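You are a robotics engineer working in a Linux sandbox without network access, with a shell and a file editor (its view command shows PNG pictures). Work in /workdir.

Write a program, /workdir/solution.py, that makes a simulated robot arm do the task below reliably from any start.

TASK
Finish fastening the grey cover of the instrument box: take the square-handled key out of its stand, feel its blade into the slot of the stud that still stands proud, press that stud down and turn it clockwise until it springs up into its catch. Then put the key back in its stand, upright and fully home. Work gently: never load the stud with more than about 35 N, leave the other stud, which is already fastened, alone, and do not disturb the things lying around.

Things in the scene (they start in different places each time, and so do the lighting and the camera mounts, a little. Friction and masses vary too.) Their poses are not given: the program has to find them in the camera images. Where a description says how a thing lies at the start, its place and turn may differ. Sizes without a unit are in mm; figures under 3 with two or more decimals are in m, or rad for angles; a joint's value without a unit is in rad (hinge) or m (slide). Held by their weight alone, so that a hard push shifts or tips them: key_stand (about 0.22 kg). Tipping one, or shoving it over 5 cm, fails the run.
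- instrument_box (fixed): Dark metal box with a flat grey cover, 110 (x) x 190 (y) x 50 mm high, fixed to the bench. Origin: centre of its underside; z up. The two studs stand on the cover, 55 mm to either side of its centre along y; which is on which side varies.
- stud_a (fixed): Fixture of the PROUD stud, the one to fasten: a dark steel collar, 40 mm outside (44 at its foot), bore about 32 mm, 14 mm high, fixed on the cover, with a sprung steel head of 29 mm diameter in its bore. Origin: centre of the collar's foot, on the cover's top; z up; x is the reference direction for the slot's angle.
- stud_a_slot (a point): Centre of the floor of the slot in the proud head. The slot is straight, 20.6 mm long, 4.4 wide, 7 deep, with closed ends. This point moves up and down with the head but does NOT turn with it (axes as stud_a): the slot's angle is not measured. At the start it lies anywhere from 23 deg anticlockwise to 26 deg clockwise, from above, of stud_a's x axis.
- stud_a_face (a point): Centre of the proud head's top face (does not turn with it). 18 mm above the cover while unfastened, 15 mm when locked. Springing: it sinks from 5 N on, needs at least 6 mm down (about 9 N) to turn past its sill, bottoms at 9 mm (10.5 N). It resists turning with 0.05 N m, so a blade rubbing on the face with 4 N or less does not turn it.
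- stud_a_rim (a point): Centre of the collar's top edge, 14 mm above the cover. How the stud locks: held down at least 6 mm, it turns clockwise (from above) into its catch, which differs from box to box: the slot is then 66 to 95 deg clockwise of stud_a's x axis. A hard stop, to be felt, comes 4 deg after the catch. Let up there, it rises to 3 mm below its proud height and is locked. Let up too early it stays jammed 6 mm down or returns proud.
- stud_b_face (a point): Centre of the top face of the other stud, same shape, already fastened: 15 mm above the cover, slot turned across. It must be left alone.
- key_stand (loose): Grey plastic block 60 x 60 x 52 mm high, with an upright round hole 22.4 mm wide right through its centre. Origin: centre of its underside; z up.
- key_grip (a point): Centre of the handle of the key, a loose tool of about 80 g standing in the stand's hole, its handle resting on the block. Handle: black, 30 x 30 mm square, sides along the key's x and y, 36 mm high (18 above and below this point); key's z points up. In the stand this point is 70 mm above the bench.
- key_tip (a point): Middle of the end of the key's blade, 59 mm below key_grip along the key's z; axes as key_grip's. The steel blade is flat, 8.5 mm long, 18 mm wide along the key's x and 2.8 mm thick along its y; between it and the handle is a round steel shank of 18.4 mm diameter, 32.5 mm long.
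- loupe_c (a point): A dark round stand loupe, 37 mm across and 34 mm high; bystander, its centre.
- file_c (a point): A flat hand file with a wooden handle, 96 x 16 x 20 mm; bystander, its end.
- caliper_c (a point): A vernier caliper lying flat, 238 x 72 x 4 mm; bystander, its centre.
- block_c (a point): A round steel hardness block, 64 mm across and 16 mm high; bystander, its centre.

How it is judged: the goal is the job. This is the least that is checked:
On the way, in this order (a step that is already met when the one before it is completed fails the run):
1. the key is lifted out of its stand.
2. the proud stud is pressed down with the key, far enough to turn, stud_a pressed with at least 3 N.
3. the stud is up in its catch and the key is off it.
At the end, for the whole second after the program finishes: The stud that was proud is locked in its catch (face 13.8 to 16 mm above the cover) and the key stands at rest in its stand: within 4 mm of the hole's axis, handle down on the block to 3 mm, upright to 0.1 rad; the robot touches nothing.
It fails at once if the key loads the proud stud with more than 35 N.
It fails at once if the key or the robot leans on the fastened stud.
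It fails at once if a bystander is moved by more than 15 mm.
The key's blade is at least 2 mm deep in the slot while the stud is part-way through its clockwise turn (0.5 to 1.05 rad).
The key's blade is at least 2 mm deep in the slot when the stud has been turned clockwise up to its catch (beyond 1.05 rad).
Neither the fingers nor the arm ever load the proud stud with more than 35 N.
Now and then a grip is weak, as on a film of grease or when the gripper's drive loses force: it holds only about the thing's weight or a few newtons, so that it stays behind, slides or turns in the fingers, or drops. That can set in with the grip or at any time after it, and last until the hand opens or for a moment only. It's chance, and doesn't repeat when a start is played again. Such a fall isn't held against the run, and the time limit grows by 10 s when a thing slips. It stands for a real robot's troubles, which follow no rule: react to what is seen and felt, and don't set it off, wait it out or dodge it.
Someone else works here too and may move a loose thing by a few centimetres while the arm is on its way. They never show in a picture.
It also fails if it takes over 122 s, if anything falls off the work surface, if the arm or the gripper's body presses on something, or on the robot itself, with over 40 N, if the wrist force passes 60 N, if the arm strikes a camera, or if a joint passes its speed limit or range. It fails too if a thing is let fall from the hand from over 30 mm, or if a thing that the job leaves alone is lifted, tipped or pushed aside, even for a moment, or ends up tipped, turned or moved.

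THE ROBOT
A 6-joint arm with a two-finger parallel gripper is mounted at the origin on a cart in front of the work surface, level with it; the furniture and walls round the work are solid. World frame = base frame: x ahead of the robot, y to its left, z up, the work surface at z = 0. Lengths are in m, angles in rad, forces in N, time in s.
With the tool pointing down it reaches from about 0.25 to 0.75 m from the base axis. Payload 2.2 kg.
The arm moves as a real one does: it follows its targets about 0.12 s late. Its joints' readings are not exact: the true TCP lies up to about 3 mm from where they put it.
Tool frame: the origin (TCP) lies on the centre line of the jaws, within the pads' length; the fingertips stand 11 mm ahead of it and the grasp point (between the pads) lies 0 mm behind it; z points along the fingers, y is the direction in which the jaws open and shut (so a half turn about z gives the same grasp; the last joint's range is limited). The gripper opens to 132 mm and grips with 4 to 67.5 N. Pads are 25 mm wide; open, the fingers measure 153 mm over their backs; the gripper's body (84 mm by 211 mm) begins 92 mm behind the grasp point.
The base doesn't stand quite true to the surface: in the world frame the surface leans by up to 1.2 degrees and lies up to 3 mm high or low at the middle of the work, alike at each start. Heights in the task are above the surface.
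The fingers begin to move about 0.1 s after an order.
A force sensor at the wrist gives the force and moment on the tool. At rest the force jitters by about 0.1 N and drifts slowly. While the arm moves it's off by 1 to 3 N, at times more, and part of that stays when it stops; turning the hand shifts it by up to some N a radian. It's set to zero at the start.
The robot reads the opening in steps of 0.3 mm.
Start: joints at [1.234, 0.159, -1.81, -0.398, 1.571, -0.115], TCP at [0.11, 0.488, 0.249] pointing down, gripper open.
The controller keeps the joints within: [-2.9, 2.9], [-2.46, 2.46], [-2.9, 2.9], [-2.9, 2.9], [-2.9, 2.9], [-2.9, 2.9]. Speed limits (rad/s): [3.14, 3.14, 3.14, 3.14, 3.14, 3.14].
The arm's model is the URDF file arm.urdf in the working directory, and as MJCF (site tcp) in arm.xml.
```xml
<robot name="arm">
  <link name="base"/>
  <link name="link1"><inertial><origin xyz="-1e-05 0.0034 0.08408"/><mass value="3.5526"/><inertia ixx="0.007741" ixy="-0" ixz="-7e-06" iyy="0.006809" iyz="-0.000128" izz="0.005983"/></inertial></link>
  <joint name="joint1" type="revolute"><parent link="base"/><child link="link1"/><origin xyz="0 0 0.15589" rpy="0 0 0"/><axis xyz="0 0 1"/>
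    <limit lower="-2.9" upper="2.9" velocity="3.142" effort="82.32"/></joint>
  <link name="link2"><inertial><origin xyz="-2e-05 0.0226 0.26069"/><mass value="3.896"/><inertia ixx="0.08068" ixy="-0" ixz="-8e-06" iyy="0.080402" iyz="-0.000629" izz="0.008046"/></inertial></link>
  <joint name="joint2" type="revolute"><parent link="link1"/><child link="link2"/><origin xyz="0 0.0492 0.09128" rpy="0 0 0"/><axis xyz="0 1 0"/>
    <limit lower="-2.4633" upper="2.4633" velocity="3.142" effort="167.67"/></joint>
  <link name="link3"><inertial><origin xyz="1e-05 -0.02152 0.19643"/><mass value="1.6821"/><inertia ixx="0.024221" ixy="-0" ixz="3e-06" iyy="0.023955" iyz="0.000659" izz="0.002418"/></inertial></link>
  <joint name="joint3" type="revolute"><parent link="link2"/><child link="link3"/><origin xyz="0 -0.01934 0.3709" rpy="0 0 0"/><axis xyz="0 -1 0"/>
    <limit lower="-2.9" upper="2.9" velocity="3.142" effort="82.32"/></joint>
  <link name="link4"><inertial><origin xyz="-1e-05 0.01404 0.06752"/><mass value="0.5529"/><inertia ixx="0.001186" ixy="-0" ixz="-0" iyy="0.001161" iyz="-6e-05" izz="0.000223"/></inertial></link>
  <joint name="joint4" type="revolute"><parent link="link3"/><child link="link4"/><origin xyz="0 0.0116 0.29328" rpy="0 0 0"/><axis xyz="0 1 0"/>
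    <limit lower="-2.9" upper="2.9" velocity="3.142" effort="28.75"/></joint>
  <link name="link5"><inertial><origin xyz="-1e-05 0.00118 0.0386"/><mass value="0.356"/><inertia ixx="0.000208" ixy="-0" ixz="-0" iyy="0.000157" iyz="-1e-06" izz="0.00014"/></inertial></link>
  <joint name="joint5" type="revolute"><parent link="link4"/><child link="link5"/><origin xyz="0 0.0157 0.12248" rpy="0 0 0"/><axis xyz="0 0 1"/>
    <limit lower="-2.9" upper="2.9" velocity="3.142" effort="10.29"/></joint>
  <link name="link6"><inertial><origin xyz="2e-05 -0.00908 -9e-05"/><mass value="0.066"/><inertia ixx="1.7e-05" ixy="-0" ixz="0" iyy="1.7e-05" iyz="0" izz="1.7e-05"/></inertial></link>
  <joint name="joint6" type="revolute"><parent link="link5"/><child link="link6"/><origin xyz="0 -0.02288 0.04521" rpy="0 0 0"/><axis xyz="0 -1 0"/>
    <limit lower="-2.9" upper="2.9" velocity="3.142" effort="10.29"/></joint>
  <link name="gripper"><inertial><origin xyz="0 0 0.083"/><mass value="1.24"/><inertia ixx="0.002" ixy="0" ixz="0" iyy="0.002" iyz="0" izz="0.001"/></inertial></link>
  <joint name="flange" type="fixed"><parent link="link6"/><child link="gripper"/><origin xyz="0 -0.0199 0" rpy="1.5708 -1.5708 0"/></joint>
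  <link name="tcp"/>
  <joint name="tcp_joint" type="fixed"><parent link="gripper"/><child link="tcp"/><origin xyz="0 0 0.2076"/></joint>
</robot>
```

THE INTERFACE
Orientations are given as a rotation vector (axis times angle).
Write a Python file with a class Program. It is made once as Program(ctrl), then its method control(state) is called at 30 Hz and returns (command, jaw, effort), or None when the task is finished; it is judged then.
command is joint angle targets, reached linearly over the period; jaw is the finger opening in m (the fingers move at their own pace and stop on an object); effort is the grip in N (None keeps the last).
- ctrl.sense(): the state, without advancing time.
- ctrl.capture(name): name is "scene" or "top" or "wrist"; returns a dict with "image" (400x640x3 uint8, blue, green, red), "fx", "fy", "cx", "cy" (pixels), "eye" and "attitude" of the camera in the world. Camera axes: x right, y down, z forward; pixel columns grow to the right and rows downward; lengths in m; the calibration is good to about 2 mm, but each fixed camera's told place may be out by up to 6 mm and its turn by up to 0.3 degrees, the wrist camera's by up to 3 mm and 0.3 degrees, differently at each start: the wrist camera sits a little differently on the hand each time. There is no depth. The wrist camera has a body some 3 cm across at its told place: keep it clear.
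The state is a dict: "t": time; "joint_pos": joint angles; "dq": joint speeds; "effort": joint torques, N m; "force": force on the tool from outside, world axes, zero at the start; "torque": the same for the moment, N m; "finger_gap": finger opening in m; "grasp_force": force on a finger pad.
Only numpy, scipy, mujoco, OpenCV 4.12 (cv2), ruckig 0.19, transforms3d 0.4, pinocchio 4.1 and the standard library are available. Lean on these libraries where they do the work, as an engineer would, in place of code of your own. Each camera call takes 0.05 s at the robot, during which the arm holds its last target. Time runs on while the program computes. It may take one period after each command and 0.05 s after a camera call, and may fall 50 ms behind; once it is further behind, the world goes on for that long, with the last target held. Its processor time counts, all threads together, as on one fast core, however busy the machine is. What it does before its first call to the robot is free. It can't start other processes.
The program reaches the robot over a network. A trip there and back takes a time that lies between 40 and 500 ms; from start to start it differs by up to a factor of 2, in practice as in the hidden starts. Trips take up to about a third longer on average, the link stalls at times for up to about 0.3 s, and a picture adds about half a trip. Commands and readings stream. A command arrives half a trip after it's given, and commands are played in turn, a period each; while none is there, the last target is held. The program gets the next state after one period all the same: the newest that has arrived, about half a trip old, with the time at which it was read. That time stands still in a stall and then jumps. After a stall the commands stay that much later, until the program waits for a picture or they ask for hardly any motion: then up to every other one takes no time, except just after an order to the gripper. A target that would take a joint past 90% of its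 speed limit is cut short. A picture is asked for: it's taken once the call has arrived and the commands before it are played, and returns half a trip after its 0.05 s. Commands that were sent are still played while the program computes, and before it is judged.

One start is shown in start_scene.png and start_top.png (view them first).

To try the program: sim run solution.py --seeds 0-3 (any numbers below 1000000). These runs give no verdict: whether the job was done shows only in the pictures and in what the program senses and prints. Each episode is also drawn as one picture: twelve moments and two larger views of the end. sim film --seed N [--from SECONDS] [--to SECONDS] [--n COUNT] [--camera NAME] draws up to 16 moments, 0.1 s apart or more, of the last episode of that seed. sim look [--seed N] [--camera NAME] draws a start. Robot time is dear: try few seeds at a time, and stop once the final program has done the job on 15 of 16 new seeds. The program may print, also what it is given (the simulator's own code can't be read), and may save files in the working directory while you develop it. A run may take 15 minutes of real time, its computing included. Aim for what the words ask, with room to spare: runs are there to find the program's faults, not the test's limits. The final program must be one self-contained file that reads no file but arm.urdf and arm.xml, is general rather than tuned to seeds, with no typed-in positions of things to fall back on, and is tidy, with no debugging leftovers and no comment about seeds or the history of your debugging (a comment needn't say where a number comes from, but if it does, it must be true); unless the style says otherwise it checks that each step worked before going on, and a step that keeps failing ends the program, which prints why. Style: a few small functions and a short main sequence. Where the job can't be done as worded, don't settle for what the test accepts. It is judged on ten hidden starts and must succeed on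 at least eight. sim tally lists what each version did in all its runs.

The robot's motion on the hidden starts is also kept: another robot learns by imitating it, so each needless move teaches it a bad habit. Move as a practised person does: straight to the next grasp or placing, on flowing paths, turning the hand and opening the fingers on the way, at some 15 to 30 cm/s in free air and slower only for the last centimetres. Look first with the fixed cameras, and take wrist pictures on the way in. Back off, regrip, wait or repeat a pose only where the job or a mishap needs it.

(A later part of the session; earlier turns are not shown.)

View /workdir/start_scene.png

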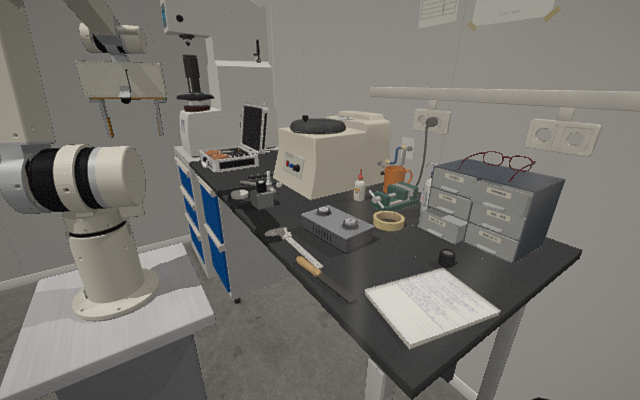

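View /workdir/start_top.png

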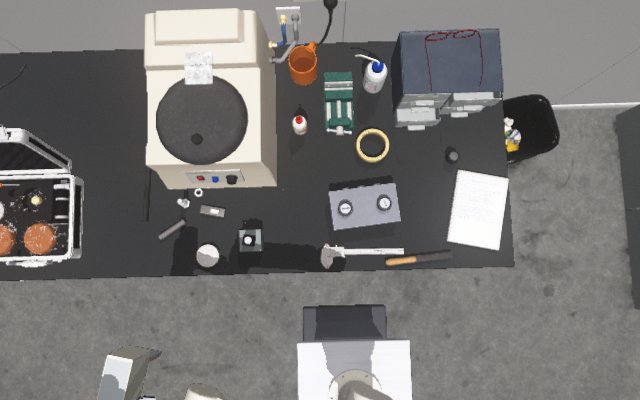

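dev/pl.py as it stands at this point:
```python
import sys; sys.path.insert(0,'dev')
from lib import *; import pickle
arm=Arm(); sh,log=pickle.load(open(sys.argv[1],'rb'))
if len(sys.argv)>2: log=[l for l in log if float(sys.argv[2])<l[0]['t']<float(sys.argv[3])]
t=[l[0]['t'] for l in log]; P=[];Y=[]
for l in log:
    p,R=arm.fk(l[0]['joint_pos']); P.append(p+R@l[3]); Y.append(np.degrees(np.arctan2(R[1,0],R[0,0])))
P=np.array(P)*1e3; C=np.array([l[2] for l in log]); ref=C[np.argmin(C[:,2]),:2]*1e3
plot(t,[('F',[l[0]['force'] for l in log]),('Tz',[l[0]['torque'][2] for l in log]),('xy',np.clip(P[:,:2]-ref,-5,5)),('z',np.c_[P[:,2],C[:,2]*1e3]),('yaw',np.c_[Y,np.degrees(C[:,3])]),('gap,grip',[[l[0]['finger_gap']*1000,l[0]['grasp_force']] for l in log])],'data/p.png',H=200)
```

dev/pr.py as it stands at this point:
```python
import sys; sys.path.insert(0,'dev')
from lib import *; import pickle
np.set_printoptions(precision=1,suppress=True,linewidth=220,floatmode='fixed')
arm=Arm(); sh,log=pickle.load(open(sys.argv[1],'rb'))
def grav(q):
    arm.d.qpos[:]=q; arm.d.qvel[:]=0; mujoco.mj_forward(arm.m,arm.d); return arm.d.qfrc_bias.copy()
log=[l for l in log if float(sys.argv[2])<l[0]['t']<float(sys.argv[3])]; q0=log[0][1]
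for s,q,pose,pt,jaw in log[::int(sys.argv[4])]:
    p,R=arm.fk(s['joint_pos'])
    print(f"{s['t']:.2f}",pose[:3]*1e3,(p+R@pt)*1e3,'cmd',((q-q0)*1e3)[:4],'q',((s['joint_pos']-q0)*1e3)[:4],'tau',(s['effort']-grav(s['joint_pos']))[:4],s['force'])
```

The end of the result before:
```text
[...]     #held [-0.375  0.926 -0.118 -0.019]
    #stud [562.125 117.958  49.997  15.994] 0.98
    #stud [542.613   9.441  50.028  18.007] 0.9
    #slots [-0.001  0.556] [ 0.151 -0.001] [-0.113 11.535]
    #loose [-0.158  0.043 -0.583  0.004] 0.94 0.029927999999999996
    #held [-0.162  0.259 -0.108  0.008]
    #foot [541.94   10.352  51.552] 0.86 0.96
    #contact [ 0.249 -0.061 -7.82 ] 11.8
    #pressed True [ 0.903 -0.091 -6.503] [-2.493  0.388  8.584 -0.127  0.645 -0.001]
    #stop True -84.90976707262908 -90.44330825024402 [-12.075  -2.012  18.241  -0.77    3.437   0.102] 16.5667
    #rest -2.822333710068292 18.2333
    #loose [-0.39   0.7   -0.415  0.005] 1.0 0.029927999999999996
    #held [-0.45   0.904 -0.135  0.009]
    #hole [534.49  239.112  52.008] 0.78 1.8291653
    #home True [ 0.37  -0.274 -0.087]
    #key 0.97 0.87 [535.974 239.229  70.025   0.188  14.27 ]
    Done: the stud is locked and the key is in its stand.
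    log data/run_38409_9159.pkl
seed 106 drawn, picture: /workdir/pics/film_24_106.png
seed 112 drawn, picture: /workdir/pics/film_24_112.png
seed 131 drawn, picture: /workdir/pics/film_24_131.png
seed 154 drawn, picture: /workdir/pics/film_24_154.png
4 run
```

```bash
cd /workdir; python3 dev/pl.py data/run_38409_9159.pkl 9 27.5; python3 dev/pr.py data/run_38409_9159.pkl 11.5 19 6
```

View /workdir/data/p.png

```text
11.51 [541.9  10.4  58.0] [541.9  11.0  67.3] cmd [0.0 0.0 0.0 0.0] q [  0.2 -12.8   7.8  20.6] tau [-5.1 10.9 -4.9 -1.7] [-0.7  0.7 -0.4]
11.71 [541.9  10.4  56.0] [541.9  11.0  65.3] cmd [-0.0  4.1 -2.4 -6.4] q [ 0.2 -8.8  5.3 14.1] tau [-5.1 10.9 -5.0 -1.7] [-0.6  0.6 -0.2]
11.88 [541.9  10.4  55.1] [542.8  10.9  64.5] cmd [-0.1  6.1 -3.5 -9.6] q [ 0.2 -6.1  4.1  7.7] tau [-5.3 13.4 -6.3 -1.2] [-2.4  0.9  4.4]
12.12 [541.9  10.4  53.1] [542.7  10.9  62.0] cmd [ -0.1  10.2  -5.8 -16.0] q [ 0.2 -1.2  1.1 -0.1] tau [-5.5 13.8 -6.6 -0.9] [-1.9  0.6  5.6]
12.33 [541.9  10.4  52.2] [542.8  10.9  59.9] cmd [ -0.1  11.9  -6.8 -18.7] q [ 0.1  3.1 -1.4 -7.0] tau [-5.6 14.0 -6.6 -0.9] [-2.1  0.2  6.8]
12.53 [541.9  10.4  52.2] [542.8  10.9  58.7] cmd [ -0.1  11.9  -6.8 -18.7] q [  0.1   5.6  -2.9 -11.2] tau [-5.6 14.8 -6.7 -0.9] [-2.4  0.2  7.7]
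12.72 [541.9  10.4  52.2] [542.9  10.8  57.0] cmd [ -0.1  11.9  -6.8 -18.7] q [  0.1   9.2  -5.0 -17.1] tau [-5.6 14.8 -6.8 -0.9] [-2.7  0.0  8.6]
12.91 [541.9  10.4  52.2] [542.9  10.8  56.2] cmd [ -0.2  11.9  -6.8 -18.7] q [  0.1  10.9  -5.9 -19.7] tau [-5.6 14.8 -6.8 -0.8] [-3.0  0.1  8.9]
13.07 [541.9  10.4  52.2] [542.9  10.8  56.2] cmd [ -0.3  11.8  -6.8 -18.7] q [  0.1  10.9  -5.9 -19.7] tau [-5.7 14.8 -6.8 -0.8] [-3.5  0.1  8.7]
13.32 [541.9  10.4  52.2] [542.9  10.9  56.2] cmd [ -0.3  11.8  -6.9 -18.7] q [  0.1  10.9  -5.9 -19.8] tau [-5.8 14.8 -6.8 -0.9] [-3.3  0.0  9.3]
13.52 [541.9  10.4  52.2] [542.9  10.7  56.2] cmd [ -0.4  11.8  -7.0 -18.7] q [ -0.3  10.9  -5.9 -19.8] tau [-5.2 14.9 -6.8 -0.9] [-3.7  0.7  8.5]
13.72 [541.9  10.4  52.2] [542.9  10.5  56.2] cmd [ -0.5  11.7  -7.1 -18.8] q [ -0.7  10.9  -5.9 -19.8] tau [-4.7 14.8 -6.9 -0.8] [-3.5  0.3  8.3]
13.93 [541.9  10.4  52.2] [542.9  10.2  56.2] cmd [ -0.5  11.6  -7.2 -18.8] q [ -1.1  10.9  -6.0 -19.8] tau [-4.2 14.7 -6.9 -0.9] [-3.9 -0.8  8.5]
14.06 [541.9  10.4  52.2] [542.9  10.1  56.1] cmd [ -0.6  11.6  -7.3 -18.9] q [ -1.4  10.9  -6.0 -19.7] tau [-4.0 14.6 -7.0 -0.9] [-4.8 -0.8  9.1]
14.33 [541.9  10.4  52.2] [542.7   9.8  56.0] cmd [ -0.6  11.5  -7.5 -19.0] q [ -1.8  10.9  -6.5 -19.7] tau [-3.9 14.4 -6.5 -0.9] [-4.8 -1.7  9.4]
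14.52 [541.9  10.4  52.2] [542.5   9.6  55.8] cmd [ -0.6  11.4  -7.6 -19.0] q [ -2.0  10.9  -6.9 -19.7] tau [-3.7 14.3 -6.0 -0.9] [-4.3 -1.9  9.8]
14.72 [541.9  10.4  52.2] [542.3   9.5  55.6] cmd [ -0.7  11.4  -7.7 -19.1] q [ -2.2  10.9  -7.3 -19.7] tau [-3.5 14.0 -5.9 -1.0] [-5.4 -1.4 10.3]
14.91 [541.9  10.4  52.2] [542.2   9.4  55.5] cmd [ -0.7  11.4  -7.7 -19.1] q [ -2.2  10.9  -7.6 -19.7] tau [-3.6 13.9 -5.7 -1.0] [-7.4 -2.8 10.5]
15.12 [541.9  10.4  52.2] [542.1   9.3  55.5] cmd [ -0.7  11.3  -7.7 -19.1] q [ -2.2  10.8  -7.8 -19.6] tau [-3.6 13.7 -5.6 -1.0] [-8.3 -2.0 14.1]
15.32 [541.9  10.4  52.2] [542.1   9.3  55.5] cmd [ -0.7  11.3  -7.8 -19.1] q [ -2.2  10.8  -7.9 -19.6] tau [-3.6 13.6 -5.6 -1.1] [-10.6  -2.4  15.5]
15.53 [541.9  10.4  52.2] [542.0   9.3  55.5] cmd [ -0.7  11.3  -7.8 -19.1] q [ -2.2  10.7  -8.0 -19.6] tau [-3.6 13.6 -5.6 -1.1] [-10.9  -1.9  16.3]
15.73 [541.9  10.4  52.2] [542.0   9.3  55.4] cmd [ -0.7  11.3  -7.8 -19.1] q [ -2.2  10.7  -8.0 -19.6] tau [-3.6 13.6 -5.6 -1.0] [-11.9  -2.0  17.3]
15.93 [541.9  10.4  52.2] [542.0   9.4  55.4] cmd [ -0.7  11.3  -7.9 -19.2] q [ -2.2  10.7  -8.1 -19.6] tau [-3.6 13.5 -5.6 -1.0] [-11.7  -2.2  17.1]
16.12 [541.9  10.4  52.2] [542.0   9.4  55.4] cmd [ -0.7  11.3  -7.9 -19.2] q [ -2.2  10.7  -8.1 -19.6] tau [-3.6 13.5 -5.6 -1.1] [-12.0  -2.4  17.7]
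16.29 [541.9  10.4  52.2] [542.0   9.4  55.4] cmd [ -0.7  11.2  -7.9 -19.2] q [ -2.2  10.7  -8.1 -19.5] tau [-3.6 13.4 -5.7 -1.1] [-12.8  -2.0  18.1]
16.52 [541.9  10.4  52.2] [542.0   9.4  55.4] cmd [ -0.7  11.2  -8.0 -19.2] q [ -2.2  10.7  -8.1 -19.5] tau [-3.6 13.4 -5.7 -1.1] [-13.3  -1.4  19.2]
16.73 [541.9  10.4  52.2] [542.0   9.4  55.4] cmd [ -0.7  11.2  -8.0 -19.2] q [ -2.2  10.7  -8.1 -19.5] tau [-3.6 13.4 -5.7 -1.1] [-12.6  -1.2  17.6]
16.88 [541.9  10.4  52.2] [542.0   9.5  55.4] cmd [ -0.7  11.3   0.7 -19.1] q [ -2.2  10.7  -8.1 -19.5] tau [-3.6 13.3 -5.8 -1.1] [-12.5  -1.2  18.6]
17.11 [541.9  10.4  52.2] [542.0   9.5  55.4] cmd [ -0.7  11.3   0.8 -19.1] q [ -2.2  10.7  -8.1 -19.5] tau [-3.6 13.3 -5.8 -1.1] [-13.5  -1.0  18.2]
17.33 [541.9  10.4  52.7] [542.1   9.5  55.4] cmd [-0.7  1.7  1.4 -8.9] q [ -2.2  10.7  -8.1 -19.6] tau [-3.6 13.4  2.3 -1.1] [-10.1  -0.5  15.8]
17.52 [541.9  10.4  54.7] [542.3   9.6  55.5] cmd [-0.6 -2.4  3.7 -2.5] q [ -2.1  10.9  -7.6 -19.7] tau [-3.6 13.5  3.9 -1.0] [-4.9  0.3  9.6]
17.69 [541.9  10.4  56.7] [542.3   9.6  55.5] cmd [-0.6 -6.5  6.1  4.0] q [ -2.1  10.9  -7.6 -19.7] tau [-3.6 -5.6  4.2  1.2] [-4.3  0.6  8.9]
17.93 [541.9  10.4  58.7] [542.1   9.6  56.9] cmd [ -0.5 -10.6   8.4  10.4] q [ -2.1   8.0  -5.2 -13.5] tau [-3.5 -8.5  3.6  2.1] [-1.0  0.7  5.5]
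18.12 [541.9  10.4  60.7] [542.1   9.6  59.2] cmd [-0.5 -9.6  5.9 11.9] q [-2.1  3.5 -2.1 -5.5] tau [ -2.9 -10.7   4.4   2.0] [-0.6  1.0  3.9]
18.33 [541.9  10.4  63.8] [542.2  10.1  63.5] cmd [ -0.4 -13.7   7.6  19.8] q [-2.1 -5.3  3.0  8.3] tau [ -1.3 -12.6   7.2   0.5] [-3.0  0.8 -1.4]
18.51 [541.9  10.4  68.8] [542.3  10.1  64.9] cmd [ -0.4 -22.6  13.1  35.1] q [-2.1 -8.1  4.1 11.5] tau [  0.0 -12.8   7.9   0.3] [-3.6  1.3 -1.6]
18.73 [541.9  10.4  78.8] [542.2  10.1  66.2] cmd [  5.4 -41.3  26.1  67.1] q [ -2.1 -10.8   5.7  15.9] tau [  1.8 -14.1   7.8   0.6] [-2.6  1.4 -1.5]
18.93 [541.3  11.0  96.3] [543.6  10.1  71.5] cmd [  3.7 -74.0  49.5 123.4] q [ -2.1 -19.5  12.1  27.3] tau [  3.4 -12.1   5.2   1.7] [0.5 1.5 0.2]
```

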